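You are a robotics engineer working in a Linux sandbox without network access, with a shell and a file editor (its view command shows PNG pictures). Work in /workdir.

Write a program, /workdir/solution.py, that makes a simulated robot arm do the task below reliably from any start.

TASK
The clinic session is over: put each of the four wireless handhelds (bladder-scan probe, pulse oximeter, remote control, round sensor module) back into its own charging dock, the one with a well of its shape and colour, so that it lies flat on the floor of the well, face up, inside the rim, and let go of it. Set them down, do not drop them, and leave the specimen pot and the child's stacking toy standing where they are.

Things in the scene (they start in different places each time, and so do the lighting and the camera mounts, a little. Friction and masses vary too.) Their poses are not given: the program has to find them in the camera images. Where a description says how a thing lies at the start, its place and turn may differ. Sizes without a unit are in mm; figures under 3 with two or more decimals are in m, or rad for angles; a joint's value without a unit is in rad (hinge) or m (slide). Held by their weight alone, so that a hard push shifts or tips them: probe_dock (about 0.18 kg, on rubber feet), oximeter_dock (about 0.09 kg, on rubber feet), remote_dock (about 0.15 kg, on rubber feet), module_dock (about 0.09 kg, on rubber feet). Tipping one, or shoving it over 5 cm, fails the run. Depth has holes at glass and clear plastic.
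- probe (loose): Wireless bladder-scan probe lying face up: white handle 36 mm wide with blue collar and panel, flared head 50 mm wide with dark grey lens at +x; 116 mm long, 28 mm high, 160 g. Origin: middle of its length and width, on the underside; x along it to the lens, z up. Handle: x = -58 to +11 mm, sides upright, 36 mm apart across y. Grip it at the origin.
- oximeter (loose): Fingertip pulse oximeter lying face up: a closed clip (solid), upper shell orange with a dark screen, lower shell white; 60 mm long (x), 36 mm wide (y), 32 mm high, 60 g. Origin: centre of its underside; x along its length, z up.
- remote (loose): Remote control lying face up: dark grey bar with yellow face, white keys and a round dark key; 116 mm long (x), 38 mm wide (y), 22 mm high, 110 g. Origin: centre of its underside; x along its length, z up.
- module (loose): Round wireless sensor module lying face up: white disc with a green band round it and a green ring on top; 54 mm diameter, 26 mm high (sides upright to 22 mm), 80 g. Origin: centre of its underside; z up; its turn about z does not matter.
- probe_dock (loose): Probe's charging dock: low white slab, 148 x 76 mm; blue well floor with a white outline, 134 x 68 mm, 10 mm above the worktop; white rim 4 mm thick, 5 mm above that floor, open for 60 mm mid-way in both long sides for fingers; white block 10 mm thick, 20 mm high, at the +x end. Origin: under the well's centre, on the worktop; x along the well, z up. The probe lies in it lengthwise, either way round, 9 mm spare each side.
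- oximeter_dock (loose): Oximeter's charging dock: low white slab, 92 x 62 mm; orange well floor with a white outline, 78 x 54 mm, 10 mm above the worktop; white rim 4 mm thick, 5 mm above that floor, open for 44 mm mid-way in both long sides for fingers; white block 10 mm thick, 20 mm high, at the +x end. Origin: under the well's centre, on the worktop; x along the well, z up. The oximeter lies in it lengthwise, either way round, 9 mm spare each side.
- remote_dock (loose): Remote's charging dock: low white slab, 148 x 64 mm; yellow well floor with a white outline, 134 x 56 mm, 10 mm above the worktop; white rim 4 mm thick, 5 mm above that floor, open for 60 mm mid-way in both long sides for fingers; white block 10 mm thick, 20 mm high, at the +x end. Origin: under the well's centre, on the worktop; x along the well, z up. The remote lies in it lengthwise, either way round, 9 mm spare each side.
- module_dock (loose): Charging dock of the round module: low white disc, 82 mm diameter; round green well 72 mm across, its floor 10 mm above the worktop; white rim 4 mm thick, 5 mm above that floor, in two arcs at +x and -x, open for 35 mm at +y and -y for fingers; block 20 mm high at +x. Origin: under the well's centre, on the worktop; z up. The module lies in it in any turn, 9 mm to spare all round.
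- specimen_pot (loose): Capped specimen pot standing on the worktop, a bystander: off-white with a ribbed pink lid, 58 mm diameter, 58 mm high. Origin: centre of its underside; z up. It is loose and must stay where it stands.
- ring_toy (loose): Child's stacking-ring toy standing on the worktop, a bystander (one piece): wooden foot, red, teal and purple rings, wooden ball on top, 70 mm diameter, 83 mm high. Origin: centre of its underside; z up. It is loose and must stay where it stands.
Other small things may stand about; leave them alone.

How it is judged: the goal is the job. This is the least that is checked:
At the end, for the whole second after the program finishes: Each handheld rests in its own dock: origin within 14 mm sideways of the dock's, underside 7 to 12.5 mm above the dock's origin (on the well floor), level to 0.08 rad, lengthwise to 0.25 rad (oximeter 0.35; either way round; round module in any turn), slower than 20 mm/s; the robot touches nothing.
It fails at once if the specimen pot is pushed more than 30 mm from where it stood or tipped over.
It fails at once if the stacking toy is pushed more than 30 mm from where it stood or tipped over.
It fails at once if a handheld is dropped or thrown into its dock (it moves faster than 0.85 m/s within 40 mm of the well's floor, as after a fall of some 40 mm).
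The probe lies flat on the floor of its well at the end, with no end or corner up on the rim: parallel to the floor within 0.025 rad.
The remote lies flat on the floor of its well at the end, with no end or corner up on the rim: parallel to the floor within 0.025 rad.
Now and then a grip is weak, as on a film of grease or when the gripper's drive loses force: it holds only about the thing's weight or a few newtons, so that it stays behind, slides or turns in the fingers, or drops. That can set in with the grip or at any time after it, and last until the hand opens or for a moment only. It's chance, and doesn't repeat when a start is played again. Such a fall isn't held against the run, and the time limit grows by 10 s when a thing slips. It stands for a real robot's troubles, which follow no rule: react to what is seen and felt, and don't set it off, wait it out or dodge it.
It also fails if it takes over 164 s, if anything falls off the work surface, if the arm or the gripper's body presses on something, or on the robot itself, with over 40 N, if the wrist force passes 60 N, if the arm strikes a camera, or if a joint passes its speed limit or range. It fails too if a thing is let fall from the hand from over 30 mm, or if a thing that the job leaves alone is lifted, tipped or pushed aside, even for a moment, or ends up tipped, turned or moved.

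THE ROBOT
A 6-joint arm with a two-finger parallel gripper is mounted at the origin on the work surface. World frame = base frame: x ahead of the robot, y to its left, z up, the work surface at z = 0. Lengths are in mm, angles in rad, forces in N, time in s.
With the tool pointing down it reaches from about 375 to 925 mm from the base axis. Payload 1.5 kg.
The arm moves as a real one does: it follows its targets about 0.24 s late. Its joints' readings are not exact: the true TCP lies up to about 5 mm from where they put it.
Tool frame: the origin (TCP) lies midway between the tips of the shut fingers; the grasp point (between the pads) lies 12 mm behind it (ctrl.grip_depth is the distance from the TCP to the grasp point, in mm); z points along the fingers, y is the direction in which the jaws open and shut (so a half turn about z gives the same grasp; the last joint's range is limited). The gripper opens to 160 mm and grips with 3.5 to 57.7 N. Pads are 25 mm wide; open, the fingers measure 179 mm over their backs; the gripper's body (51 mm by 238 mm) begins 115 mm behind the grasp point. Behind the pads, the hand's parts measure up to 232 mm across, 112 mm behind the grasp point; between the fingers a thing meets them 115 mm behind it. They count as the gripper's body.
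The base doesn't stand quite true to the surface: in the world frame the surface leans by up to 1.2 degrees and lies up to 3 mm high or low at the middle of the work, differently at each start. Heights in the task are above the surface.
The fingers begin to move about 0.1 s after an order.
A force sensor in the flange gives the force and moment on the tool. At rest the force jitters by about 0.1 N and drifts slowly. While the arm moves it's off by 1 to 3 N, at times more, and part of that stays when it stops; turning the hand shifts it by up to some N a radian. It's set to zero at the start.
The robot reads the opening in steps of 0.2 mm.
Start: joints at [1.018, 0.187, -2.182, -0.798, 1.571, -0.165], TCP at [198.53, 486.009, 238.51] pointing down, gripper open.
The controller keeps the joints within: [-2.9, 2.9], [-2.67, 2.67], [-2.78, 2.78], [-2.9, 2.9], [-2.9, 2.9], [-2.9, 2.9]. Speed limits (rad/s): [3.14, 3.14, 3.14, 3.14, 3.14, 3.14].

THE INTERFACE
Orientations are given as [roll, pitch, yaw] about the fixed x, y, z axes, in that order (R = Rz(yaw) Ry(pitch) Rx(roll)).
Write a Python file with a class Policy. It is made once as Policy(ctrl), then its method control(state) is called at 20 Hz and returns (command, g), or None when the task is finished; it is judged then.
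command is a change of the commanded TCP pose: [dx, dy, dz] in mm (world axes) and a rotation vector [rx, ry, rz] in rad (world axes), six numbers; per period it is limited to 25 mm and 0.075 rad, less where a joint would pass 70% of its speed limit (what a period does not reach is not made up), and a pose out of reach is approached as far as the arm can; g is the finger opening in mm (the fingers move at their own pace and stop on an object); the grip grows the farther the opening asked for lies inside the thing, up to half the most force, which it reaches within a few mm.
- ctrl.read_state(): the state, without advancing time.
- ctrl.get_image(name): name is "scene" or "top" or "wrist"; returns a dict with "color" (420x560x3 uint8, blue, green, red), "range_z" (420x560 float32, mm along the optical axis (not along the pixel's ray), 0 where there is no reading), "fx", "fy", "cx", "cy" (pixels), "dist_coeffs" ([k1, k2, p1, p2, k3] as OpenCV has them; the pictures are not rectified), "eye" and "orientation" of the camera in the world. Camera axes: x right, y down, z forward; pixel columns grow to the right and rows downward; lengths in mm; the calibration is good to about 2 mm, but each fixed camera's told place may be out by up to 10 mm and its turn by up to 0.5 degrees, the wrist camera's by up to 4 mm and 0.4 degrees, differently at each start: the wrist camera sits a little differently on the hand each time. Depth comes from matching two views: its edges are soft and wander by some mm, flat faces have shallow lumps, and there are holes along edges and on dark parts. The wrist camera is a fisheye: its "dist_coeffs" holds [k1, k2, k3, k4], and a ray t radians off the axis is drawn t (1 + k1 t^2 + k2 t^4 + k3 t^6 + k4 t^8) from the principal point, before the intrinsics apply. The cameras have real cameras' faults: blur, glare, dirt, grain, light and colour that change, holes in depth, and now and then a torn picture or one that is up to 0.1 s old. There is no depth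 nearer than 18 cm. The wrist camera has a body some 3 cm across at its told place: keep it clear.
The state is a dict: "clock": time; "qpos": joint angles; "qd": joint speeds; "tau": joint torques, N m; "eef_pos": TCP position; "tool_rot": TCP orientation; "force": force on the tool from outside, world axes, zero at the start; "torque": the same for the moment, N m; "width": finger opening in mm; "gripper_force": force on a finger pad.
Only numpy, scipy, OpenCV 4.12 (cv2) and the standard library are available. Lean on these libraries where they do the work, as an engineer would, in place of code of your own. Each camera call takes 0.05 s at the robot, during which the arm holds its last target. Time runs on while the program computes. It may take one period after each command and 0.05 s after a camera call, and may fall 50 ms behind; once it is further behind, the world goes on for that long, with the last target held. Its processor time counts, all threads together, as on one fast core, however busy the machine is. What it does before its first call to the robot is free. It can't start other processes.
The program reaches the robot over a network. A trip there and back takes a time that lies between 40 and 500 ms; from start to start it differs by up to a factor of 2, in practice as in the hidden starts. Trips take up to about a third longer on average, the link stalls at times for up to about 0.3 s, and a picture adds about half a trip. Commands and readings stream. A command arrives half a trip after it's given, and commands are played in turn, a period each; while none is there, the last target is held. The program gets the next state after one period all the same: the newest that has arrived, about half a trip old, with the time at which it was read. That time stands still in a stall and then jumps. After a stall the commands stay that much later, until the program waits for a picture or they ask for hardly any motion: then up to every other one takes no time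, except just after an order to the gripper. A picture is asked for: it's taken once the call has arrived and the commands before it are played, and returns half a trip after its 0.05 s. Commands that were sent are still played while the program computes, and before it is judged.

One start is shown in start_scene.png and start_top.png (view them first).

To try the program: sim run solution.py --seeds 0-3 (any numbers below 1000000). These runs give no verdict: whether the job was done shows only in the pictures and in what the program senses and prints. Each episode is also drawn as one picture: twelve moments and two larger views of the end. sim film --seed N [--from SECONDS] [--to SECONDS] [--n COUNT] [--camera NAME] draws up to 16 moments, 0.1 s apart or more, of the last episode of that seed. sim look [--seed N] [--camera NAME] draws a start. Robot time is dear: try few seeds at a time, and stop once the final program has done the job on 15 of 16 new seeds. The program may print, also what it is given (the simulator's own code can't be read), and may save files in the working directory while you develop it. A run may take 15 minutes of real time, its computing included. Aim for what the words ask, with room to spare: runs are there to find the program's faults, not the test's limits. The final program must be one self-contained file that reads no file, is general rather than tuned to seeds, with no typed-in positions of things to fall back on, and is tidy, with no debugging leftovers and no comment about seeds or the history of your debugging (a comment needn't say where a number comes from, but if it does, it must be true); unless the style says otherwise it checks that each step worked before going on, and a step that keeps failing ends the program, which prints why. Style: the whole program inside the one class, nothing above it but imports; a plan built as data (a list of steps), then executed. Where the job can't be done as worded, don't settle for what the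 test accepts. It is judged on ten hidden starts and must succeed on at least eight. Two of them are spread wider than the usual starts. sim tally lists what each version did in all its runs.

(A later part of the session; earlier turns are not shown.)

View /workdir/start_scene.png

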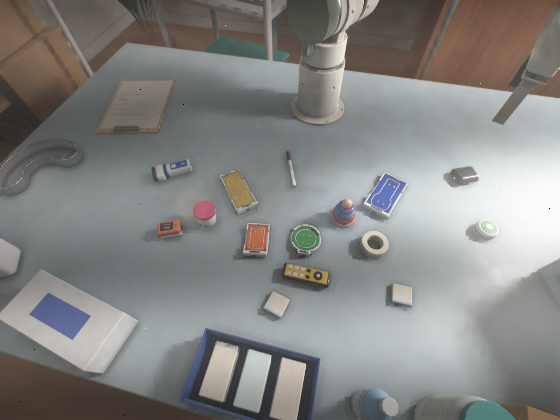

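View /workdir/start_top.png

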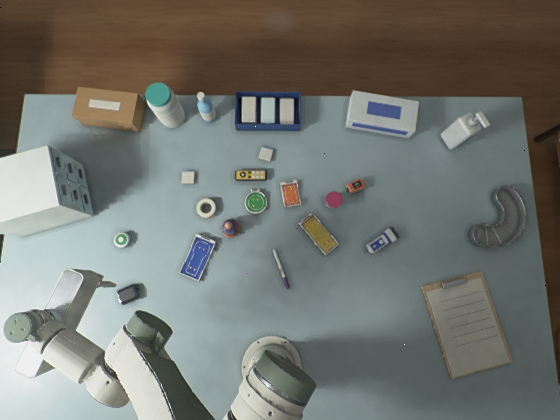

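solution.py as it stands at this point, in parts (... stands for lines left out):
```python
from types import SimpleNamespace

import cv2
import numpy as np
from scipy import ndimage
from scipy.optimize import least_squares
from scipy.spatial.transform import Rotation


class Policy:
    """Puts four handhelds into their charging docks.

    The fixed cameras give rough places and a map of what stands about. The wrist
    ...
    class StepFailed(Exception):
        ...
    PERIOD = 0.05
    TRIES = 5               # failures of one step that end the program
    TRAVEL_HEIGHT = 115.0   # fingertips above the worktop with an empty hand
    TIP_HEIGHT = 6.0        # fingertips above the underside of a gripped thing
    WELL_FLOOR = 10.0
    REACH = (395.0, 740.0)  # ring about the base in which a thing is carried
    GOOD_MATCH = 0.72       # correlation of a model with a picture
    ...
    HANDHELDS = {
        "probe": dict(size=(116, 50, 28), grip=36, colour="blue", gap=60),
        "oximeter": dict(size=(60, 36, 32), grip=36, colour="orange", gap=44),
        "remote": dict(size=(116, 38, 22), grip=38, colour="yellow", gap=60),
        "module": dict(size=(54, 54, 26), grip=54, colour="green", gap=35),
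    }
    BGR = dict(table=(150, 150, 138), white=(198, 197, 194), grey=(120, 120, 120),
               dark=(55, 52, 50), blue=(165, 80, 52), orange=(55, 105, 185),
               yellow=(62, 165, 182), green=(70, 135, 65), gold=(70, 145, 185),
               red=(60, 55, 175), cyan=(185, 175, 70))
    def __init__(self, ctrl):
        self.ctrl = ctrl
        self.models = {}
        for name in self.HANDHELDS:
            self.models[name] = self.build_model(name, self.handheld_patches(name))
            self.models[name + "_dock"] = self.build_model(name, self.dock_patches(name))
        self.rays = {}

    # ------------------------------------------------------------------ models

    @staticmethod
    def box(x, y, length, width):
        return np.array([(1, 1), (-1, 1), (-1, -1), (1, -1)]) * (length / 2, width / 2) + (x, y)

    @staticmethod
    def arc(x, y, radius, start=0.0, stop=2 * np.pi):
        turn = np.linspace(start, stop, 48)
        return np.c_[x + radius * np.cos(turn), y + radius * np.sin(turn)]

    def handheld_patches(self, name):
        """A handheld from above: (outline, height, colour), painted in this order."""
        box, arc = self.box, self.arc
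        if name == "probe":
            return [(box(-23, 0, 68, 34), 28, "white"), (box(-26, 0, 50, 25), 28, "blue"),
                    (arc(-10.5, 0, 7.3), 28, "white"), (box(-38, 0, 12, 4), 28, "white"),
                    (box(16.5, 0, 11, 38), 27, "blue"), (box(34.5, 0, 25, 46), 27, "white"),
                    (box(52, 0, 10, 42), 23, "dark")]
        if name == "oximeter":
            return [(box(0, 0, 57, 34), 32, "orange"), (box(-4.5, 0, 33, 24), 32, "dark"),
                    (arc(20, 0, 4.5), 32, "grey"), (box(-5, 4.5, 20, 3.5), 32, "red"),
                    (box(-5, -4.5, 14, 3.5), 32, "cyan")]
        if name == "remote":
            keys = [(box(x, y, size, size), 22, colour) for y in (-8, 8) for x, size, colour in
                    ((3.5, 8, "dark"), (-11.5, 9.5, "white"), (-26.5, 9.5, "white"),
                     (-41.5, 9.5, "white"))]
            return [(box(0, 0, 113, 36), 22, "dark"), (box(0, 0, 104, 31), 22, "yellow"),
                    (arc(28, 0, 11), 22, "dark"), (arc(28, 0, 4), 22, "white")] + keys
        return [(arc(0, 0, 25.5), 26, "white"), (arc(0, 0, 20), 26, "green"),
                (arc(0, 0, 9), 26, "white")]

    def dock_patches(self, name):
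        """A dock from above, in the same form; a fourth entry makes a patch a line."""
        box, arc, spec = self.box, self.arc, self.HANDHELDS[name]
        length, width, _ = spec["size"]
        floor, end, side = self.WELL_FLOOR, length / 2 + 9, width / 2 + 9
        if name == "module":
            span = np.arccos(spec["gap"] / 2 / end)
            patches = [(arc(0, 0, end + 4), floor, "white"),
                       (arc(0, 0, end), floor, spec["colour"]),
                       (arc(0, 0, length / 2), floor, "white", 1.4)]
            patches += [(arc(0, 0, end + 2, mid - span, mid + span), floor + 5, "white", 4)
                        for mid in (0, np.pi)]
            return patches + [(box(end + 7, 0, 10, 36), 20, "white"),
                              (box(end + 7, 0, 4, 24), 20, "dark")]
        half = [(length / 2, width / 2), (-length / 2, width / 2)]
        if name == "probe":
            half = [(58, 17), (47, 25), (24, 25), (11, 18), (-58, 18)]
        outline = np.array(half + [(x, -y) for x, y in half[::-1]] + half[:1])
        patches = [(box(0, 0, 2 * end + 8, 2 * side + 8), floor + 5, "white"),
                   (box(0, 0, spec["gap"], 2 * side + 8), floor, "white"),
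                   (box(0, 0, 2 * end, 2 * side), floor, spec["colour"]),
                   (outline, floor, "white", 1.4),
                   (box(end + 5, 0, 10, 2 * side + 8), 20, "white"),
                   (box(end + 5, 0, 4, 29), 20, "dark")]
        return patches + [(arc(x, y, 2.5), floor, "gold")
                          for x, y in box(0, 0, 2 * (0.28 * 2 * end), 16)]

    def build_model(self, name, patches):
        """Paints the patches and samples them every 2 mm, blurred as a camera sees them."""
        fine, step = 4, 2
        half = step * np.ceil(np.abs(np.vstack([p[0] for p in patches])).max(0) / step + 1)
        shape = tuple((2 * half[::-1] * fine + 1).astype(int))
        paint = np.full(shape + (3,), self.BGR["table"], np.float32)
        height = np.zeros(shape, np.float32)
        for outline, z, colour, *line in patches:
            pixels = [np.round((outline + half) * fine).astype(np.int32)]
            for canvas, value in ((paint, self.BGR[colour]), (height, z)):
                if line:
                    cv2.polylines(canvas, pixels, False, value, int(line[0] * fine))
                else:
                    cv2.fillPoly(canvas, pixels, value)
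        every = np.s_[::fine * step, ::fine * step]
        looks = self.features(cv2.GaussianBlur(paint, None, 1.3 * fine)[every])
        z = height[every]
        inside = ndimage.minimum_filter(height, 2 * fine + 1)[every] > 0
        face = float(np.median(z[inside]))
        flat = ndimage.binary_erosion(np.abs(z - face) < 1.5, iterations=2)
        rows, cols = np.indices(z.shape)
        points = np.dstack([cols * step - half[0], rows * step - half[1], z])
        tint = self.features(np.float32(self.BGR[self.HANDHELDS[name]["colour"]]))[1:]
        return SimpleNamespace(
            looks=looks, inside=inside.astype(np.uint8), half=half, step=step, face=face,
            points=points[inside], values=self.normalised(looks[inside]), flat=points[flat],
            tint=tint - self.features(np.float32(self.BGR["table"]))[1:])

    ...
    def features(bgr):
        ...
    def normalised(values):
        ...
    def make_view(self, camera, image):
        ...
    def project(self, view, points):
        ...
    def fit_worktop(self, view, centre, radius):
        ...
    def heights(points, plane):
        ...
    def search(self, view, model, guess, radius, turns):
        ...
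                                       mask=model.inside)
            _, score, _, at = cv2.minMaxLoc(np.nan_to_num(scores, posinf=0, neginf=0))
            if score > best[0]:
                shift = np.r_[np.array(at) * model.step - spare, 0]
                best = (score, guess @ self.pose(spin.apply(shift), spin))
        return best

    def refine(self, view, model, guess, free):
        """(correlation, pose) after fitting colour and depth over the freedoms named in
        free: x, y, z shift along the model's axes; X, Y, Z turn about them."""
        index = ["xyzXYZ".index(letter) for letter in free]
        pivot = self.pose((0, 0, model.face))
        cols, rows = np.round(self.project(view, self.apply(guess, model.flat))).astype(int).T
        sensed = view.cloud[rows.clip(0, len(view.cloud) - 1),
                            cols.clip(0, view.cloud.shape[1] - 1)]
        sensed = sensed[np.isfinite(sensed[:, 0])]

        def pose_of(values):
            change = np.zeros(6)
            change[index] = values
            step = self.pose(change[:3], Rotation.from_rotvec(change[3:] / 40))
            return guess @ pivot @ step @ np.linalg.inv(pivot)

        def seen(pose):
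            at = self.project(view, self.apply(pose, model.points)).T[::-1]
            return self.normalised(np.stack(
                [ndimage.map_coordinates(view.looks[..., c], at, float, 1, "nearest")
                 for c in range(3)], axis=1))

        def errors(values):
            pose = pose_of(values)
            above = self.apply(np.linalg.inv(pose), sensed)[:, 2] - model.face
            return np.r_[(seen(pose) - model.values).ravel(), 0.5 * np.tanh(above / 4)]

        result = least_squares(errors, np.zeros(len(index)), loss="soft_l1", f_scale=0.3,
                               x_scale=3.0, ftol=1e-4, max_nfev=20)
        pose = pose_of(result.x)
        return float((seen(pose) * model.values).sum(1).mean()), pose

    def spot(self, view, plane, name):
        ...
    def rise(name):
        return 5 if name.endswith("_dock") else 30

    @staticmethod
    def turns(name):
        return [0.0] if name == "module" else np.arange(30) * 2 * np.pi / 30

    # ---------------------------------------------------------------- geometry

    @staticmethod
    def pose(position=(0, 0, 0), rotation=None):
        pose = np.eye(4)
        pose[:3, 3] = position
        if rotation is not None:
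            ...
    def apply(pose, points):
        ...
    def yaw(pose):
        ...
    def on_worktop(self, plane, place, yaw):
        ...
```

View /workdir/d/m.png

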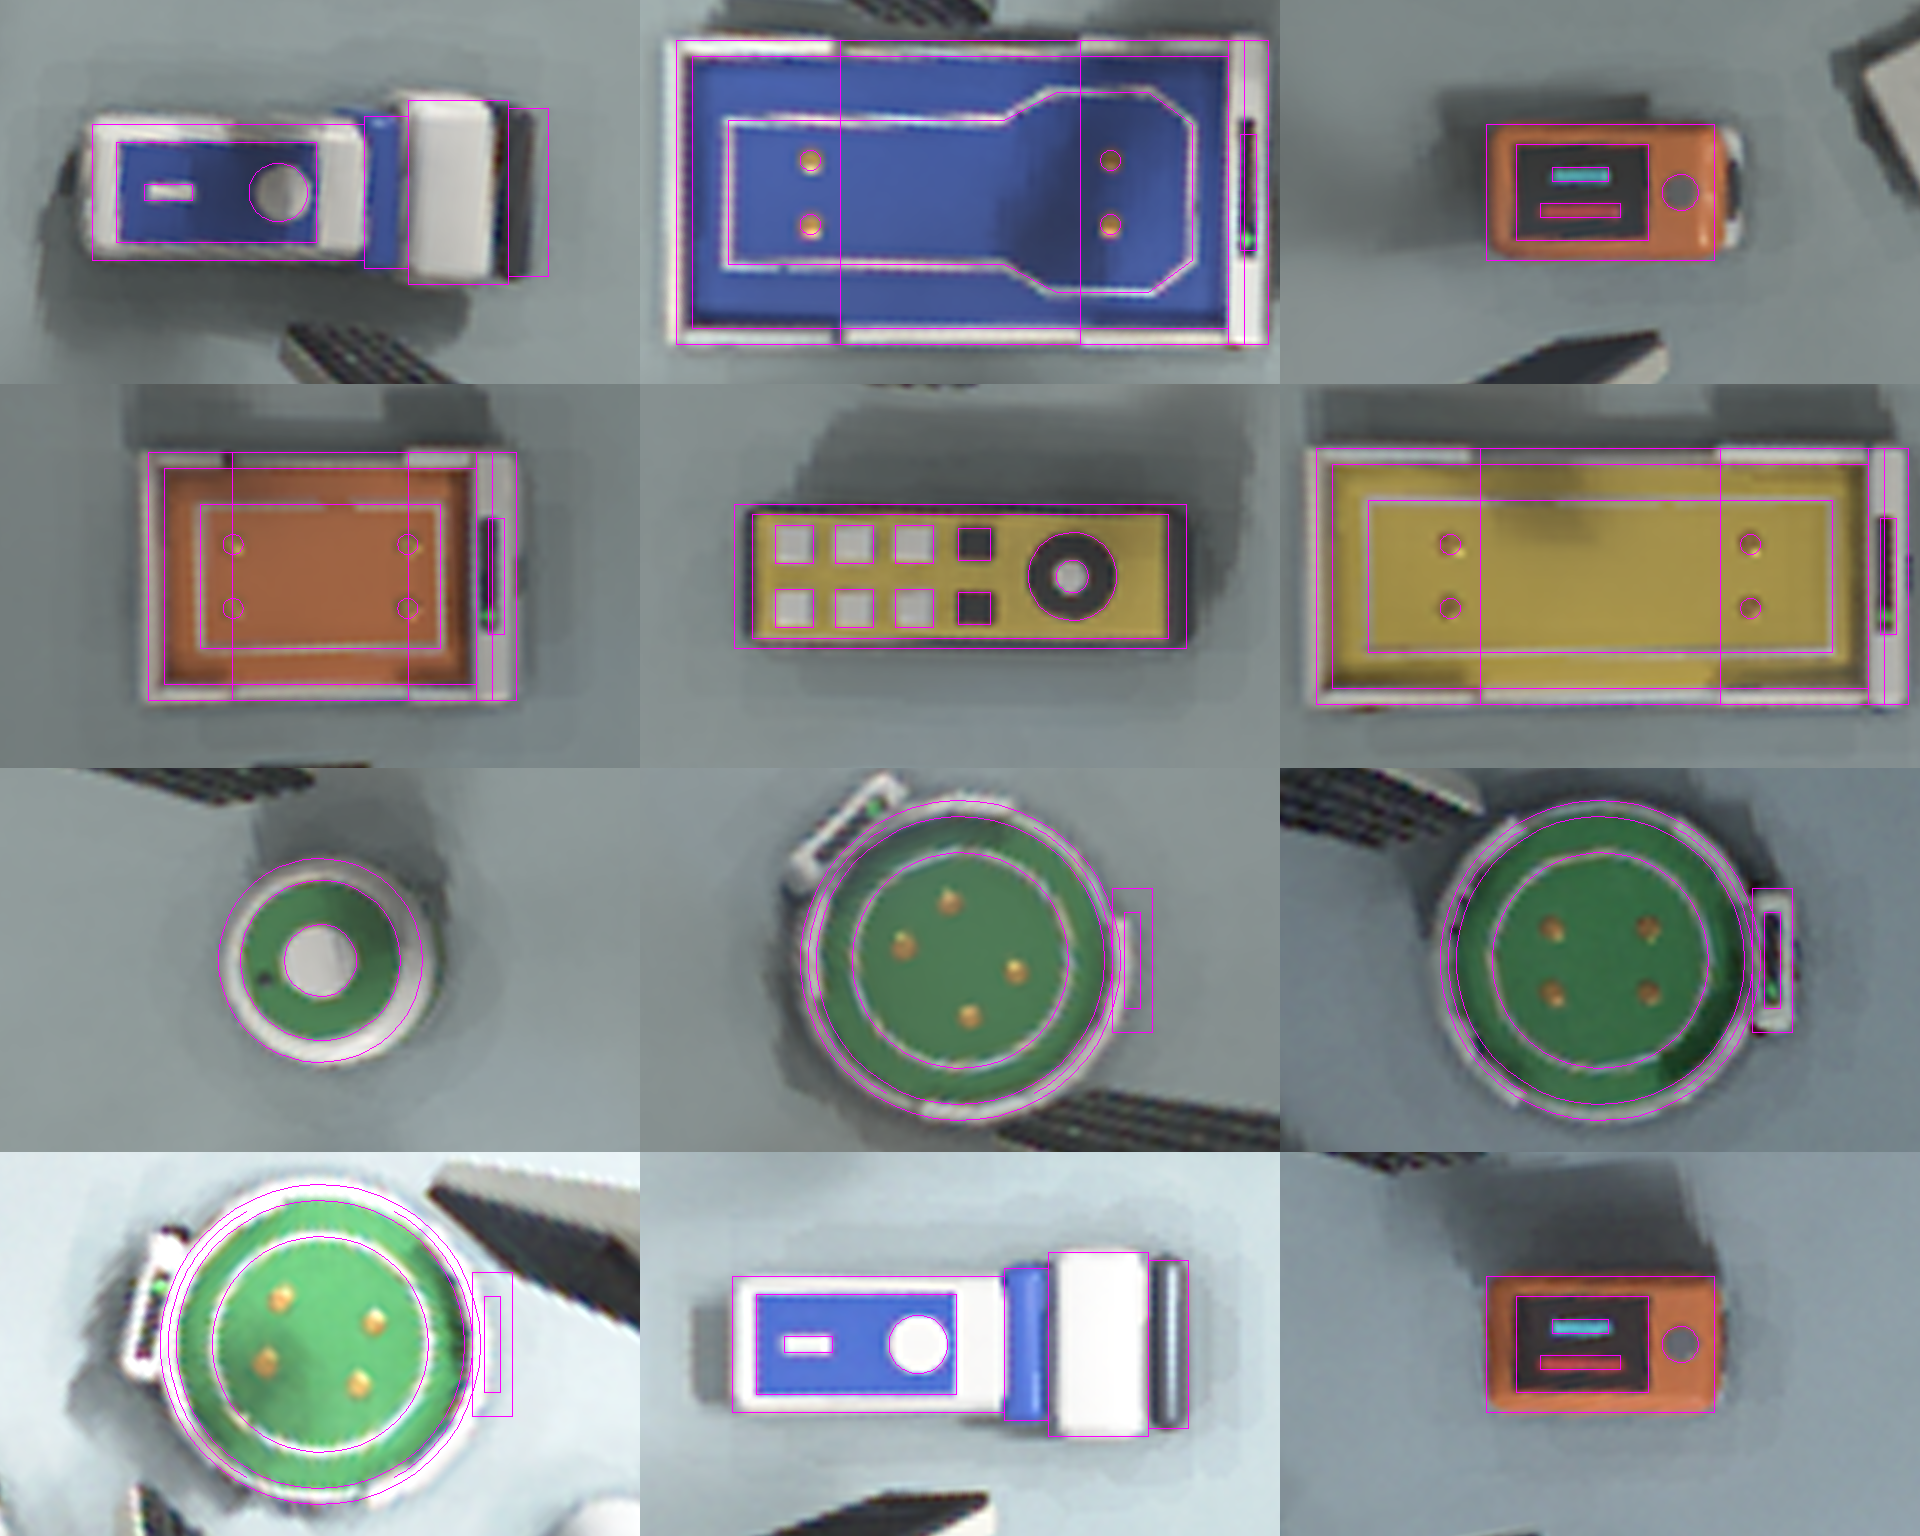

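```bash
cd /workdir; python3 - <<'E'
s=open('solution.py').read()
def rep(a,b):
    global s
    assert s.count(a)==1,a
    s=s.replace(a,b)
rep('''(box(16.5, 0, 11, 38), 27, "blue"), (box(34.5, 0, 25, 46), 27, "white"),
                    (box(52, 0, 10, 42), 23, "dark")]''','''(box(16.5, 0, 11, 38), 25, "blue"), (box(34.5, 0, 25, 46), 23, "white"),
                    (box(52, 0, 10, 42), 19, "dark")]''')
rep('''            return patches + [(box(end + 7, 0, 10, 36), 20, "white"),
                              (box(end + 7, 0, 4, 24), 20, "dark")]''','''            patches += [(arc(x, y, 2.5), floor, "gold") for x, y in box(0, 0, 24, 16)]
            return patches + [(box(end + 6, 0, 10, 34), 20, "white"),
                              (box(end + 6, 0, 4, 24), 20, "dark")]''')
rep('box(0, 0, 2 * (0.28 * 2 * end), 16)','box(0, 0, 1.12 * end, 16)')
rep('''        face = float(np.median(z[inside]))
        flat = ndimage.binary_erosion(np.abs(z - face) < 1.5, iterations=2)
''','''        face = float(np.median(z[inside]))
        flat = ndimage.binary_erosion(np.abs(z - face) < 1.5, iterations=3)
''')
rep('values=self.normalised(looks[inside]), flat=points[flat],','values=looks[inside], flat=flat[inside],')
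rep('''        self.rays = {}
''','''        self.rays = {}          # per camera: the ray of each pixel
        self.plane = None       # the worktop as last measured
        self.clutter = None     # x, y, height of everything but handhelds and docks
        self.places = {}        # poses of handhelds and docks
        self.rough = set()      # things placed by the top camera alone
        self.strayed = set()    # things that are not where self.places has them
        self.docked = set()     # handhelds seen to lie in their docks
        self.dock_hand = {}     # hand pose from which each dock was measured
        self.held = None        # pose of the gripped thing in the tool frame
        self.mount = None       # pose of the wrist camera in the tool frame
        self.state = self.goal = None
        self.opening = 80.0
        self.commands = self.execute(self.build_plan())

    def control(self, state):
        self.state = state
        command = next(self.commands, None)
        return None if command is None else (command, float(self.opening))

    # -------------------------------------------------------------------- plan

    def build_plan(self):
        """Steps as (action, handheld, action to go back to if this one fails)."""
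        plan = [(self.survey, None, self.survey)]
        for name in self.HANDHELDS:
            plan += [(self.sight_dock, name, self.sight_dock),
                     (self.sight_handheld, name, self.sight_handheld),
                     (self.grip, name, self.sight_handheld),
                     (self.lift, name, self.sight_handheld),
                     (self.carry, name, self.sight_handheld),
                     (self.set_down, name, self.sight_handheld),
                     (self.confirm, name, self.sight_handheld)]
        return plan + [(self.confirm, name, self.sight_handheld) for name in self.HANDHELDS]

    def execute(self, plan):
        """Runs the plan; steps for a handheld known to be in its dock are passed over."""
        failures, index = [0] * len(plan), 0
        while index < len(plan):
            action, name, fallback = plan[index]
            try:
                if name not in self.docked:
                    yield from action(name)
                index += 1
            except self.StepFailed as reason:
                print(f"{self.state['clock']:.1f} s: {action.__name__} {name or ''}: {reason}")
                failures[index] += 1
                yield from self.rise()
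                if failures[index] >= self.TRIES:
                    print(f"Giving up: that step has failed {self.TRIES} times.")
                    return
                index = [step[:2] for step in plan].index((fallback, name))
        print("All four handhelds lie in their docks.")

    # ------------------------------------------------------------------- steps

    def survey(self, _):
        """Finds every handheld and dock roughly, and maps what else stands about."""
        self.goal = self.hand()
        for camera in ("top", "scene"):
            if len(self.places) == len(self.models):
                break
            view = self.make_view(camera, self.ctrl.get_image(camera))
            plane = self.fit_worktop(view, np.array([450.0, 0.0]), 450)
            if plane is None:
                raise self.StepFailed(f"the {camera} camera does not show the worktop")
            found = self.spot(view, plane, [n for n in self.models if n not in self.places])
            self.places.update(found)
            if camera == "top":
                self.rough |= set(found)
                self.plane, overview = plane, view
        missing = [name for name in self.models if name not in self.places]
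        if missing:
            self.places.clear()
            self.rough.clear()
            yield from self.stand_aside()
            raise self.StepFailed(f"cannot see {', '.join(missing)}")
        self.clutter = self.map_clutter(overview)

    def sight_dock(self, name):
        """Measures the dock with the hand turned as it will be to set the handheld down."""
        dock = name + "_dock"
        for _ in range(3):
            hand = min(self.hand_poses(self.places[dock], (0, np.pi)),
                       key=lambda pose: abs(self.wrist_turn(pose)) + 0.3 * self.turn_to(pose))
            if name in self.dock_hand and self.angle(hand, self.dock_hand[name]) < 0.2:
                return
            yield from self.travel(hand)
            yield from self.sight(dock)
            self.dock_hand[name] = hand

    def sight_handheld(self, name):
        """Measures the handheld from above, looking for it first if it has strayed."""
        if name in self.strayed:
            yield from self.look_for(name)
        grasp, self.opening = self.choose_grasp(name)
        yield from self.travel(grasp)
        self.strayed.add(name)
        yield from self.sight(name)
        self.strayed.remove(name)

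    def grip(self, name):
        """Lowers the open fingers about the handheld and shuts them on it."""
        grasp, self.opening = self.choose_grasp(name)
        if grasp[2, 3] - self.places[name][2, 3] > self.HANDHELDS[name]["size"][2] - 7:
            raise self.StepFailed("no room for the fingers beside it")
        shift = np.linalg.norm(grasp[:2, 3] - self.goal[:2, 3]) + 50 * self.turn_to(grasp)
        if shift > 12:
            yield from self.travel(grasp)
        yield from self.move(self.raised(grasp, 45), speed=220)
        yield from self.move(grasp, speed=90)
        yield from self.settle()
        blocked = self.state["force"][2] - self.rest_force[2]
        if blocked > 8:
            raise self.StepFailed(f"the fingers met something ({blocked:.0f} N)")
        self.held = np.linalg.inv(self.hand()) @ self.places[name]
        width = self.HANDHELDS[name]["grip"]
        self.opening = width - 12
        yield from self.wait_until(lambda: self.state["gripper_force"] > 15
                                   or self.state["width"] < width - 8, 1.8)
        yield from self.pause(0.15)
        if not self.holding(name) or self.state["gripper_force"] < 10:
            reason = (f"bad grip: {self.state['width']:.1f} mm, "
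                      f"{self.state['gripper_force']:.0f} N")
            yield from self.let_go(name)
            raise self.StepFailed(reason)

    def lift(self, name):
        """Lifts the handheld a little; puts it back unless it comes along squarely."""
        start, gripped = self.goal, self.held
        yield from self.move(self.raised(start, 24), speed=90)
        seen = yield from self.sight_in_hand(name)
        if not self.holding(name):
            yield from self.let_go(name)
            raise self.StepFailed("it stayed behind")
        sunk = self.held[2, 3] - gripped[2, 3]
        if not seen or sunk > 6 or self.tilt(np.linalg.inv(gripped) @ self.held) > 0.2:
            yield from self.feel_down(name, 24 - max(sunk, 0) + 3, 8)
            yield from self.let_go(name)
            raise self.StepFailed("it slid in the fingers")

    def carry(self, name):
        """Takes the handheld over its dock, low and round what stands in the way."""
        route = self.choose_route(name, self.seated_hand(name))
        yield from self.move(route[0], speed=150)
        yield from self.follow(route, speed=300, stop=lambda: not self.holding(name))
        yield from self.check_held(name)

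    def set_down(self, name):
        """Lowers the handheld until the floor of the well is felt, and lets go."""
        for last_try in (False, False, True):
            seen = yield from self.sight_in_hand(name)
            yield from self.check_held(name)
            seat = self.seated_hand(name)
            start = 9.0 if seen else max(9.0, self.goal[2, 3] - seat[2, 3])
            yield from self.move(self.raised(seat, start), speed=110)
            yield from self.settle()
            yield from self.check_held(name)
            touched = yield from self.feel_down(name, start + 6, 7)
            yield from self.check_held(name)
            above = self.state["eef_pos"][2] - seat[2, 3]
            if (touched and above < 3) or last_try or not seen:
                break
            yield from self.move(self.raised(seat, 25), speed=80)
        self.places[name] = self.hand() @ self.held
        yield from self.let_go(name)

    def confirm(self, name):
        """Checks from above that the handheld lies on the floor of its well."""
        yield from self.travel(self.dock_hand[name])
        self.strayed.add(name)
        view = yield from self.sight(name)
        self.strayed.remove(name)
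        self.resight_dock(view, name)
        fault = self.seating_fault(name)
        if fault:
            raise self.StepFailed(fault)
        self.docked.add(name)

    # ----------------------------------------------------------------- looking

    def look(self):
        """Lets the arm come to rest and returns the wrist camera's view."""
        yield from self.pause(0.45)
        image = self.ctrl.get_image("wrist")
        self.state = self.ctrl.read_state()
        view = self.make_view("wrist", image)
        if self.mount is None:
            self.mount = np.linalg.inv(self.hand()) @ view.pose
        if np.linalg.norm(self.hand()[:3, 3] - self.goal[:3, 3]) > 2.5:
            self.goal = self.hand()
        self.rest_force = np.array(self.state["force"])
        return view

    def sight(self, name):
        """Measures a thing that lies below the hand; returns the view used."""
        model, before = self.models[name], self.places[name]
        for _ in range(3):
            view = yield from self.look()
            plane = self.fit_worktop(view, before[:3, 3], 190)
            if plane is None:
                continue
            guess = self.on_worktop(plane, before[:3, 3], 0.0)
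            if name not in self.rough and not name.endswith("_dock"):
                guess[2, 3] = max(guess[2, 3], before[2, 3])
            pose = self.search(view, model, guess, 36, self.turns(name))[1]
            score, pose = self.refine(view, model, pose, "xyZ")
            if name == "module_dock":
                turned = [pose @ self.spin(turn) for turn in np.arange(0, 2 * np.pi, 0.1)]
                pose = max(turned, key=lambda turn: self.match(view, model, turn))
                score, pose = self.refine(view, model, pose, "xyZ")
            elif name in self.HANDHELDS:
                score, pose = self.refine_resting(view, model, pose, plane)
            if score > self.GOOD_MATCH:
                break
        else:
            raise self.StepFailed(f"the wrist camera does not find the {name}")
        self.plane = plane
        if name in self.rough:
            shift = pose[:3, 3] - before[:3, 3]
            self.clutter[:, :2] += shift[:2]
            self.rough.remove(name)
            for other in self.rough:
                self.places[other][:3, 3] += shift
        self.places[name] = pose
        return view

    def refine_resting(self, view, model, guess, plane):
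        """Fits a handheld freely, then lays it level if it is about level."""
        score, pose = self.refine(view, model, guess, "xyzXYZ")
        level = self.on_worktop(plane, pose[:3, 3], self.yaw(pose))
        if self.tilt(np.linalg.inv(level) @ pose) > 0.09:
            return score, pose
        if pose[2, 3] - level[2, 3] < 3:
            return self.refine(view, model, level, "xyZ")
        level[2, 3] = pose[2, 3]
        return self.refine(view, model, level, "xyzZ")

    def resight_dock(self, view, name):
        """Measures a dock again by what its handheld leaves in sight."""
        dock = name + "_dock"
        model, pose = self.models[dock], self.places[dock]
        local = self.apply(np.linalg.inv(self.places[name]) @ pose, model.points)
        clear = ~self.within(local, name, 8)
        part = SimpleNamespace(points=model.points[clear], values=model.values[clear],
                               flat=model.flat[clear], face=model.face)
        score, fitted = self.refine(view, part, pose, "xy" if name == "module" else "xyZ")
        if score > self.GOOD_MATCH and score > self.match(view, part, pose) + 0.1:
            self.places[dock] = fitted

    def sight_in_hand(self, name):
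        """Measures how the thing sits in the fingers; False if its face is not found."""
        model = self.models[name]
        for _ in range(2):
            view = yield from self.look()
            if not self.holding(name):
                return False
            hand = view.pose @ np.linalg.inv(self.mount)
            expected = hand @ self.held
            if name == "module":
                expected = expected @ self.spin(self.yaw(hand) - self.yaw(expected))
            guess = self.search(view, model, expected, 10, [0.0])[1]
            flat = "xy" if name == "module" else "xyZ"
            score, pose = self.refine(view, model, guess, flat)
            loose_score, loose = self.refine(view, model, pose, flat + "zY")
            if loose_score < 0.85:
                pads = hand @ self.pose((0, 0, -self.ctrl.grip_depth))
                for pitch in (-1.0, -0.65, -0.3, 0.3, 0.65, 1.0):
                    swing = self.pose(rotation=Rotation.from_euler("y", pitch))
                    guess = pads @ swing @ np.linalg.inv(pads) @ expected
                    guess = self.search(view, model, guess, 16, [0.0])[1]
                    loose_score, loose = max(
                        (loose_score, loose), self.refine(view, model, guess, flat + "zY"),
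                        key=lambda match: match[0])
            change = np.linalg.inv(pose) @ loose
            if loose_score > score + 0.02 and (abs(change[2, 3]) > 3 or self.tilt(change) > 0.06):
                score, pose = loose_score, loose
            if score > self.GOOD_MATCH:
                self.held = np.linalg.inv(hand) @ pose
                return True
        return False

    def look_for(self, name):
        """Finds a strayed handheld, from above where it was lost or else from afar."""
        for camera in ("wrist", "scene", "top"):
            if camera == "wrist":
                above = self.goal.copy()
                above[:2, 3] = self.places[name][:2, 3]
                self.opening = 120
                yield from self.travel(above, 170)
                view = yield from self.look()
            else:
                if camera == "top":
                    yield from self.stand_aside()
                view = self.make_view(camera, self.ctrl.get_image(camera))
            plane = self.fit_worktop(view, self.places[name][:3, 3], 300)
            found = {} if plane is None else self.spot(view, plane, [name])
            if found:
                self.places.update(found)
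                return
        raise self.StepFailed("it is not to be seen lying face up")

    def seating_fault(self, name):
        """What is wrong with how a handheld lies in its dock, or None."""
        lie = np.linalg.inv(self.places[name + "_dock"]) @ self.places[name]
        length, width, _ = self.HANDHELDS[name]["size"]
        if name == "module":
            off = np.linalg.norm(lie[:2, 3])
        else:
            corners = self.apply(lie, np.c_[self.box(0, 0, length, width), np.zeros(4)])
            off = (np.abs(corners[:, :2]) - (length / 2, width / 2)).max()
        if off > 7:
            return f"it lies {off:.0f} mm off the middle of the well"
        if abs(lie[2, 3] - self.WELL_FLOOR) > 3.5 or self.tilt(lie) > 0.1:
            return "it does not lie flat on the floor of the well"
        return None

    # ---------------------------------------------------------------- handling

    def holding(self, name):
        return abs(self.state["width"] - self.HANDHELDS[name]["grip"]) < 6

    def check_held(self, name):
        """Fails the step if the thing has fallen, and notes what it may have disturbed."""
        if self.holding(name):
            return
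        self.places[name] = self.on_worktop(self.plane, self.state["eef_pos"], 0.0)
        self.strayed.add(name)
        self.docked -= {other for other in self.docked if np.linalg.norm(
            self.places[other][:2, 3] - self.places[name][:2, 3]) < 150}
        yield from self.pause(0.2)
        raise self.StepFailed("it slipped out of the fingers")

    def feel_down(self, name, depth, speed):
        """Creeps down until something pushes back; False if nothing does within depth."""
        unloaded, bottom = self.state["force"][2], self.raised(self.goal, -depth)

        def pressed():
            return self.state["force"][2] - unloaded > 3 or not self.holding(name)

        while not pressed() and self.goal[2, 3] > bottom[2, 3]:
            yield self.command(self.raised(self.goal, -speed * self.PERIOD))
        touched = yield from self.wait_until(pressed, 0.8)
        if touched:
            yield self.command(self.raised(self.goal, self.state["eef_pos"][2] - self.goal[2, 3]))
        return touched

    def let_go(self, name):
        width = max(self.HANDHELDS[name]["grip"], self.state["width"])
        self.opening = width + 18
        yield from self.wait_until(lambda: self.state["width"] > width + 10, 2.0)

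    def seated_hand(self, name):
        """The hand pose that lays the held thing on the middle of its well's floor."""
        seat = self.places[name + "_dock"] @ self.pose((0, 0, self.WELL_FLOOR))
        hands = [seat @ self.spin(turn) @ np.linalg.inv(self.held) for turn in (0, np.pi)]
        return min(hands, key=lambda hand: self.angle(hand, self.dock_hand[name]))

    def hand_poses(self, place, turns):
        """Hand poses, pointing down at the worktop, with the TCP at a thing's origin."""
        down = self.pose(rotation=Rotation.from_euler("x", np.pi))
        poses = [self.on_worktop(self.plane, place[:3, 3], self.yaw(place) + turn) @ down
                 for turn in turns]
        for pose in poses:
            pose[2, 3] = place[2, 3]
        return poses

    def obstacles(self, name):
        """x, y, z of the tops of everything near the work but this handheld."""
        points = self.clutter.copy()
        points[:, 2] += points[:, :2] @ self.plane[:2] + self.plane[2]
        return np.vstack([points] + [self.apply(pose, self.models[other].points[::3])
                                     for other, pose in self.places.items() if other != name])

    def lowest_tips(self, points, hand, opening, margin):
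        """How low the fingertips of an upright hand may go among obstacle points."""
        x, y = np.abs((points[:, :2] - hand[:2, 3]) @ hand[:2, :2]).T
        past_fingers = np.maximum(y - (opening / 2 + 9.5 + margin), 0)
        room = np.where((x < 12.5 + margin) & (y > opening / 2 - margin),
                        np.minimum(4 * past_fingers, 120), 120)
        under = (x < 26 + margin) & (y < 119 + margin)
        return (points[under, 2] - room[under]).max(initial=-np.inf)

    def choose_grasp(self, name):
        """The (hand pose, opening) that best keeps the fingers clear of other things."""
        place, spec = self.places[name], self.HANDHELDS[name]
        points = self.obstacles(name)
        points = points[np.linalg.norm(points[:, :2] - place[:2, 3], axis=1) < 150]
        turns, slides = (0, np.pi), (0, -12, 12, -24)
        if name == "module":
            turns, slides = self.yaw(self.goal) - self.yaw(place) + np.arange(24) * np.pi / 12, (0,)
        options = []
        for slide in slides:
            if slide > 0 and name == "probe" or abs(slide) > spec["size"][0] / 4:
                continue
            for hand in self.hand_poses(place @ self.pose((slide, 0, 0)), turns):
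                tips = hand[2, 3] + self.TIP_HEIGHT
                for spare in (28, 16):
                    opening = spec["grip"] + spare
                    needed, wished = (max(0, self.lowest_tips(points, hand, opening, margin)
                                          + 2 - tips) for margin in (2, 10))
                    twist = abs(self.wrist_turn(hand))
                    cost = (2 * needed + 0.3 * min(wished, 20) + 0.3 * abs(slide)
                            + (28 - spare) / 6 + 0.5 * twist + 0.5 * self.turn_to(hand)
                            + 100 * (twist > 2.2))
                    options.append((cost, self.raised(hand, self.TIP_HEIGHT + needed), opening))
        return min(options, key=lambda option: option[0])[1:]

    def choose_route(self, name, end):
        """Hand poses to above the end pose, on the bow that keeps the load lowest."""
        points, spec = self.obstacles(name), self.HANDHELDS[name]
        hang = self.apply(self.held, self.models[name].points * (1, 1, 0))[:, 2].max()
        load = (spec["size"][0] / 2 + abs(self.held[0, 3]) + 16, spec["grip"] / 2 + 28)
        options = []
        for bow in range(-240, 241, 40):
            route = self.bowed_route(self.goal, end, bow)
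            along = np.r_[0, np.cumsum(np.linalg.norm(np.diff(route[:, :2, 3], axis=0), axis=1))]
            ground = route[:, :2, 3] @ self.plane[:2] + self.plane[2]
            floor = ground + 20
            for i, hand in enumerate(route):
                near = points[np.abs(points[:, :2] - hand[:2, 3]).max(1) < 150]
                below = (np.abs((near[:, :2] - hand[:2, 3]) @ hand[:2, :2]) < load).all(1)
                floor[i] = max(near[below, 2].max(initial=floor[i]),
                               self.lowest_tips(near, hand, spec["grip"], 16) - hang)
            ramps = np.maximum(np.abs(along[:, None] - along) - 25, 0) * 0.7
            route[:, 2, 3] = (floor - ramps).max(1) + 22 + hang
            cost = np.trapezoid(route[:, 2, 3] - ground, along) + 100 * (floor - ground).max()
            options.append((cost, route))
        return min(options, key=lambda option: option[0])[1]

    def map_clutter(self, view):
        """x, y, height of what rises from the worktop, the handhelds and docks apart."""
        height = np.nan_to_num(self.heights(view.cloud, self.plane))
        radius = np.linalg.norm(view.cloud[..., :2], axis=2)
        points = np.dstack([view.cloud[..., :2], height])[
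            (ndimage.median_filter(height, 3) > 6) & (height > 4) & (height < 190)
            & (radius > 230) & (radius < 950)]
        for name, pose in self.places.items():
            local = self.apply(np.linalg.inv(pose), np.c_[points[:, :2], np.zeros(len(points))])
            margin = 26 if name.endswith("_dock") else 9
            own = self.within(local, name.removesuffix("_dock"), margin)
            points = points[~(own & (points[:, 2] < self.models[name].points[:, 2].max() + 7))]
        points = points[np.argsort(-points[:, 2])]
        return points[np.unique(np.round(points[:, :2] / 4), axis=0, return_index=True)[1]]

    def within(self, local, name, margin):
        """Which points, in a handheld's frame, lie within a margin of its outline."""
        half = np.array(self.HANDHELDS[name]["size"][:2]) / 2 + margin
        if name == "module":
            return np.linalg.norm(local[:, :2], axis=1) < half[0]
        return (np.abs(local[:, :2]) < half).all(1)

    # ------------------------------------------------------------------ motion

    def hand(self):
        return self.pose(self.state["eef_pos"], Rotation.from_euler("xyz", self.state["tool_rot"]))

    def command(self, pose):
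        """The command that takes the target to a pose."""
        turn = Rotation.from_matrix(pose[:3, :3] @ self.goal[:3, :3].T).as_rotvec()
        shift, self.goal = pose[:3, 3] - self.goal[:3, 3], pose
        return np.r_[shift, turn]

    def pause(self, seconds):
        for _ in range(round(seconds / self.PERIOD)):
            yield np.zeros(6)

    def wait_until(self, condition, seconds):
        for _ in range(round(seconds / self.PERIOD)):
            if condition():
                return True
            yield np.zeros(6)
        return bool(condition())

    def settle(self):
        yield from self.wait_until(
            lambda: abs(self.state["eef_pos"][2] - self.goal[2, 3]) < 1
            and np.abs(self.state["qd"]).max() < 0.03, 1.4)

    def follow(self, route, speed, stop=None):
        """Streams a route of poses with a smooth start and end, unless told to stop."""
        route = np.array(route)
        places, turns = route[:, :3, 3], Rotation.from_matrix(route[:, :3, :3])
        times = np.maximum(np.linalg.norm(np.diff(places, axis=0), axis=1) / speed,
                           (turns[1:] * turns[:-1].inv()).magnitude() / 1.2)
        times = np.r_[0, np.cumsum(times + 1e-6)]
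        if times[-1] < 0.002:
            return
        ramp = np.hanning(11 if times[-1] > 0.3 else 7)
        pace = np.convolve(np.ones(int(np.ceil(times[-1] / self.PERIOD))), ramp[1:-1])
        turn_at = Slerp(times, turns)
        for time in np.minimum(np.cumsum(pace) / pace.sum() * times[-1], times[-1]):
            if stop and stop():
                return
            place = [np.interp(time, times, axis) for axis in places.T]
            yield self.command(self.pose(place, turn_at(time)))

    def move(self, pose, speed):
        yield from self.follow([self.goal, pose], speed)

    def rise(self, height=TRAVEL_HEIGHT):
        """Takes the hand straight up, clear of everything on the worktop."""
        if self.plane is not None:
            below = height - self.heights(self.goal[:3, 3], self.plane)
            if below > 10:
                yield from self.move(self.raised(self.goal, below), speed=250)

    def travel(self, hand, height=TRAVEL_HEIGHT):
        """Takes the empty hand to a height above a hand pose."""
        yield from self.rise()
        end = self.raised(hand, height - self.heights(hand[:3, 3], self.plane))
        yield from self.follow(self.bowed_route(self.goal, end, 0), speed=480)

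    def stand_aside(self):
        """Swings the arm to the other side, to uncover what it hides from the cameras."""
        side = -1.1 if self.goal[1, 3] > 0 else 1.1
        place = self.pose((480 * np.cos(side), 480 * np.sin(side), 0)) @ self.spin(side)
        yield from self.travel(self.hand_poses(place, [0])[0], 230)
        yield from self.settle()

    def bowed_route(self, start, end, bow):
        """Poses round the base from start to end, bowed outwards, the wrist not wound up."""
        ends = np.array([(np.hypot(*pose[:2, 3]), np.arctan2(pose[1, 3], pose[0, 3]),
                          pose[2, 3], self.wrist_turn(pose)) for pose in (start, end)])
        share = np.linspace(0, 1, 41)
        radius, bearing, z, twist = (ends[0] + share[:, None] * (ends[1] - ends[0])).T
        radius = np.clip(radius + bow * np.sin(np.pi * share),
                         np.minimum(radius, self.REACH[0]), np.maximum(radius, self.REACH[1]))
        yaws = Rotation.from_euler("z", (bearing + twist)[:, None])
        leans = yaws[[0, -1]].inv() * Rotation.from_matrix([start[:3, :3], end[:3, :3]])
        route = np.tile(np.eye(4), (len(share), 1, 1))
        route[:, :3, :3] = (yaws * Slerp([0, 1], leans)(share)).as_matrix()
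        route[:, :3, 3] = np.c_[radius * np.cos(bearing), radius * np.sin(bearing), z]
        return route

    def wrist_turn(self, hand):
        """The hand's turn from the line to the base: roughly what the last joint takes up."""
        turn = self.yaw(hand) - np.arctan2(hand[1, 3], hand[0, 3])
        return (turn + np.pi) % (2 * np.pi) - np.pi

    def turn_to(self, hand):
        return abs(self.wrist_turn(hand) - self.wrist_turn(self.goal))
''')
rep('from scipy.spatial.transform import Rotation','from scipy.spatial.transform import Rotation, Slerp')
a=s.index('    def refine(self, view'); b=s.index('    # ---------------------------------------------------------------- geometry')
s=s[:a]+'''    def sample(self, view, model, pose):
        """The picture's features where a model's points are drawn."""
        at = self.project(view, self.apply(pose, model.points)).T[::-1]
        return self.normalised(np.stack(
            [ndimage.map_coordinates(view.looks[..., channel], at, float, 1, "nearest")
             for channel in range(3)], axis=1))

    def match(self, view, model, pose):
        return float((self.sample(view, model, pose) * self.normalised(model.values)).sum(1).mean())

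    def refine(self, view, model, guess, free):
        """(correlation, pose) after fitting colour and depth over the freedoms named in
        free: x, y, z shift along the model's axes; X, Y, Z turn about them."""
        index = ["xyzXYZ".index(letter) for letter in free]
        pivot, wanted = self.pose((0, 0, model.face)), self.normalised(model.values)
        pixels = self.project(view, self.apply(guess, model.points[model.flat]))
        cols, rows = np.round(pixels).astype(int).T
        sensed = view.cloud[rows.clip(0, len(view.cloud) - 1),
                            cols.clip(0, view.cloud.shape[1] - 1)]
        sensed = sensed[np.isfinite(sensed[:, 0])]

        def pose_of(values):
            change = np.zeros(6)
            change[index] = values
            step = self.pose(change[:3], Rotation.from_rotvec(change[3:] / 40))
            return guess @ pivot @ step @ np.linalg.inv(pivot)

        def errors(values):
            pose = pose_of(values)
            above = self.apply(np.linalg.inv(pose), sensed)[:, 2] - model.face
            return np.r_[(self.sample(view, model, pose) - wanted).ravel(), np.arcsinh(above / 8)]

        result = least_squares(errors, np.zeros(len(index)), loss="soft_l1", f_scale=0.3,
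                               x_scale=3.0, ftol=1e-3, max_nfev=15)
        pose = pose_of(result.x)
        return self.match(view, model, pose), pose

    def spot(self, view, plane, names):
        """Rough poses of those of the named things that a view shows, by name.

        Patches of the right colour and height are tried against each model."""
        height = self.heights(view.cloud, plane)
        radius = np.linalg.norm(view.cloud[..., :2], axis=2)
        about = (radius > 250) & (radius < 900) & (view.cloud[..., 0] > -100)
        tint = view.looks[..., 1:] - np.median(view.looks[about & (np.abs(height) < 4)], 0)[1:]
        strength, found = np.linalg.norm(tint, axis=2), {}
        for name in names:
            model = self.models[name]
            full = np.linalg.norm(model.tint)
            along = tint @ model.tint / full
            above = height - model.face
            coloured = ((along > 0.25 * full) & (along > 0.85 * strength) & about
                        & (above > -9) & (above < (30 if name in self.strayed else 6)))
            labels, count = ndimage.label(cv2.dilate(coloured.astype(np.uint8), np.ones((5, 5))))
            areas = np.bincount(labels[coloured], minlength=count + 1)
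            best = 0.6
            for label in np.argsort(-areas)[:4]:
                if areas[label] < 10 or best > 0.85:
                    break
                blob = coloured & (labels == label)
                guess = self.on_worktop(plane, view.cloud[blob].mean(0), 0.0)
                if name in self.strayed:
                    guess[2, 3] += max(0.0, np.median(above[blob]))
                score, pose = self.search(view, model, guess, 24, self.turns(name))
                if score > 0.45:
                    score, pose = self.refine(view, model, pose, "xyZ")
                if score > best:
                    best, found[name] = score, pose
        return found

    @staticmethod
    def turns(name):
        count = 1 if name.startswith("module") else 24
        return np.arange(count) * 2 * np.pi / count

'''+s[b:]
rep('''    @staticmethod
    def apply(''','''    def spin(self, turn):
        return self.pose(rotation=Rotation.from_euler("z", turn))

    def raised(self, pose, height):
        return self.pose((0, 0, height)) @ pose

    @staticmethod
    def tilt(pose):
        return np.arccos(np.clip(pose[2, 2], -1, 1))

    @staticmethod
    def angle(one, other):
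        return Rotation.from_matrix(one[:3, :3].T @ other[:3, :3]).magnitude()

    @staticmethod
    def apply(''')
rep("        self.state = self.goal = None\n","        self.state = self.goal = self.rest_force = None\n")
open('solution.py','w').write(s)
E
cat > devtail.py <<'E'

import pickle, time
_P=Policy
np.set_printoptions(precision=2,suppress=True,linewidth=200)
class Rec:
    def __init__(s,c,o): s.c=c; s.o=o; s.grip_depth=c.grip_depth
    def read_state(s): return s.c.read_state()
    def get_image(s,n):
        im=s.c.get_image(n); s.o.imgs.append((s.o.cur,n,im,s.c.read_state())); return im
def V(T): return np.r_[T[:3,3],Rotation.from_matrix(T[:3,:3]).as_euler('xyz')]
class Policy(_P):
    def __init__(s,c):
        s.imgs=[];s.log=[];s.cur='';s.last=0;s.ev=[]
        super().__init__(Rec(c,s))
    def build_plan(s):
        W={}
        def wrap(f):
            def g(name):
                s.cur=f.__name__+' '+str(name); s.ev.append((s.state['clock'],s.cur))
                yield from f(name)
            g.__name__=f.__name__
            return W.setdefault(f.__name__,g)
        return [(wrap(a),n,wrap(b)) for a,n,b in super().build_plan()]
    def control(s,st):
        try: r=super().control(st)
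        except Exception:
            import traceback; print(traceback.format_exc()); r=None
        s.log.append((st,s.goal.copy(),s.opening,s.cur))
        if r is None:
            f='/workdir/d/r_%d.pkl'%(int(s.imgs[0][2]['eye'][0]*1000)%100000)
            print(f); pickle.dump((s.imgs,s.log,s.ev,s.places,s.clutter),open(f,'wb'))
        return r
    def refine(s,v,m,g,f):
        r=super().refine(v,m,g,f); s.last=r[0]
        if f.endswith('zY'): s.loose=(round(r[0],2),V(np.linalg.inv(g)@r[1])[[2,4]])
        return r
    def sight(s,n):
        v=yield from super().sight(n)
        if VERB or s.last<.8: print('  %.1f sight'%s.state['clock'],n,round(s.last,2),V(s.places[n]))
        return v
    def sight_in_hand(s,n):
        b=s.held; s.loose=None; r=yield from super().sight_in_hand(n)
        if VERB or not r or np.linalg.norm(b[:3,3]-s.held[:3,3])>5: print('  %.1f hand'%s.state['clock'],n,r,V(s.held),'dz',round(s.held[2,3]-b[2,3],1),s.loose,s.state['width'],round(s.state['gripper_force'],1))
        return r
    def feel_down(s,n,*a):
        r=yield from super().feel_down(n,*a)
        s.touch=(r,round(s.state['eef_pos'][2]-s.seated_hand(n)[2,3],1))
        return r
    def seating_fault(s,n):
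        r=super().seating_fault(n)
        print('  %.1f seat'%s.state['clock'],n,V(np.linalg.inv(s.places[n+'_dock'])@s.places[n]),getattr(s,'touch',None),r)
        return r
E
cat > mk.sh <<'E'
#!/bin/bash
{ cat solution.py; echo "VERB=${1:-1}"; cat devtail.py; [ -n "$2" ] && cat $2; } > dev.py; true
E
chmod +x mk.sh; ./mk.sh 1; time sim run dev.py --seeds 0
```

```text
seed 0: ran (115.36 s, 7.48 s of it while the program computed)
  peaks (forces smoothed over 0.04 s; joint_speed as a share of its limit): {'wrist_N': 16.46, 'joint_speed': 0.45}
  printed:
      5.6 sight probe_dock 0.91 [ 577.72 -210.61    1.84    0.01    0.     -0.14]
      8.7 sight probe 0.92 [463.48 463.18   9.53   0.    -0.01   1.86]
      13.1 hand probe True [ 0.94  0.25  6.93 -3.14 -0.   -0.  ] dz 0.0 (0.91, array([ 0.97, -0.03])) 35.909000000000006 28.8
      17.5 hand probe True [ 0.5   0.18  6.93 -3.14 -0.   -0.  ] dz -0.0 (0.87, array([ 1.13, -0.03])) 35.909000000000006 28.8
      23.0 sight probe 0.94 [ 579.66 -213.45   12.09    0.01    0.     -0.13]
      23.0 seat probe [ 2.29 -2.4  10.29 -0.    0.    0.  ] (True, np.float64(-0.2)) None
      24.7 sight oximeter_dock 0.91 [638.89 -55.02   3.76   0.01  -0.     0.22]
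      26.9 sight oximeter 0.93 [ 396.9  -278.05    0.7    -0.01   -0.01    2.44]
      31.2 hand oximeter True [-0.67  0.3   7.    3.14  0.    3.13] dz 0.0 (0.85, array([0.13, 0.03])) 35.909000000000006 28.9
      34.3 hand oximeter True [-0.73  0.3   7.    3.14  0.   -3.13] dz -0.0 (0.61, array([ 2.39, -0.03])) 35.909000000000006 28.8
      39.9 sight oximeter 0.91 [638.65 -51.44  15.52  -0.23  -0.04  -2.94]
      39.9 seat oximeter [ 0.56  3.71 11.72 -0.22 -0.04  3.12] (True, np.float64(0.2)) it does not lie flat on the floor of the well
    39.9 s: confirm oximeter: it does not lie flat on the floor of the well
      41.2 sight oximeter 0.9 [640.57 -57.44  14.28  -0.01   0.    -2.92]
    44.5 s: grip oximeter: bad grip: 35.9 mm, 9 N
      46.2 sight oximeter 0.9 [640.86 -59.45  14.36  -0.01   0.    -2.92]
      50.5 hand oximeter True [ 1.67  0.29  6.91  3.14  0.   -3.14] dz 0.0 (0.62, array([ 0.47, -0.02])) 35.909000000000006 12.2
    51.2 s: carry oximeter: it slipped out of the fingers
      54.2 sight oximeter 0.88 [640.87 -65.06  14.51  -0.01   0.    -2.92]
      58.5 hand oximeter True [ 0.89  0.28  6.92  3.14  0.   -3.13] dz 0.0 (0.85, array([0.06, 0.03])) 35.909000000000006 28.8
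      60.1 hand oximeter True [ 0.92  0.27  6.92  3.14  0.   -3.13] dz 0.0 (0.85, array([0.11, 0.03])) 35.909000000000006 28.9
      65.5 sight oximeter 0.9 [639.19 -52.72  15.29  -0.2   -0.02  -2.92]
      65.5 seat oximeter [ 0.25  4.84 11.5  -0.18 -0.02 -3.14] (True, np.float64(0.3)) it does not lie flat on the floor of the well
    65.5 s: confirm oximeter: it does not lie flat on the floor of the well
      66.7 sight oximeter 0.89 [640.69 -57.69  14.45  -0.01   0.    -2.93]
      71.0 hand oximeter True [ 0.7   0.28  6.93  3.14  0.   -3.13] dz 0.0 (0.6, array([ 0.86, -0.02])) 35.909000000000006 28.8
      72.7 hand oximeter True [ 0.73  0.28  6.93  3.14  0.   -3.13] dz 0.0 (0.85, array([0.29, 0.04])) 35.909000000000006 28.9
      78.1 sight oximeter 0.9 [641.73 -59.82  14.6   -0.01   0.    -2.92]
      78.1 seat oximeter [ 1.25 -2.65 10.91 -0.   -0.   -3.13] (True, np.float64(0.2)) None
      79.9 sight remote_dock 0.88 [610.95  75.34   5.12   0.01  -0.01   0.75]
      82.6 sight remote 0.93 [ 482.86 -504.4    -0.95   -0.01    0.     -2.49]
      86.9 hand remote True [0.8  0.03 6.94 3.14 0.   3.13] dz 0.0 (0.89, array([1.19, 0.02])) 37.837 28.8
      90.8 hand remote True [0.79 0.05 6.94 3.14 0.   3.13] dz 0.0 (0.31, array([-0.33, -0.07])) 37.837 28.8
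      96.7 sight remote 0.92 [613.68  73.54  16.08  -0.01   0.01  -2.39]
      96.7 seat remote [ 0.83 -3.05 10.99  0.   -0.   -3.14] (True, np.float64(-0.3)) None
      98.8 sight module_dock 0.9 [576.4  217.73   6.7   -0.01  -0.     2.94]
      100.6 sight module 0.95 [399.51 218.7    5.93   0.02  -0.     0.02]
      104.7 hand module True [ 2.21  0.2  10.12 -3.14  0.06 -0.  ] dz 3.1 (0.42, array([0.9 , 0.31])) 52.778999999999996 28.8
      107.8 hand module True [ 2.54  0.04 10.1  -3.14  0.06 -0.  ] dz -0.0 (0.25, array([0.56, 0.12])) 52.778999999999996 28.8
      113.8 sight module 0.93 [577.12 216.33  17.85   0.01  -0.    -0.03]
      113.8 seat module [-0.96  1.07 11.17 -0.   -0.   -2.97] (True, np.float64(1.9)) None
    All four handhelds lie in their docks.
    /workdir/d/r_94846.pkl
seed 0 drawn, picture: /workdir/pics/film_5_0.png
1 run

real	3m47.126s
user	0m0.056s
sys	0m0.004s
```

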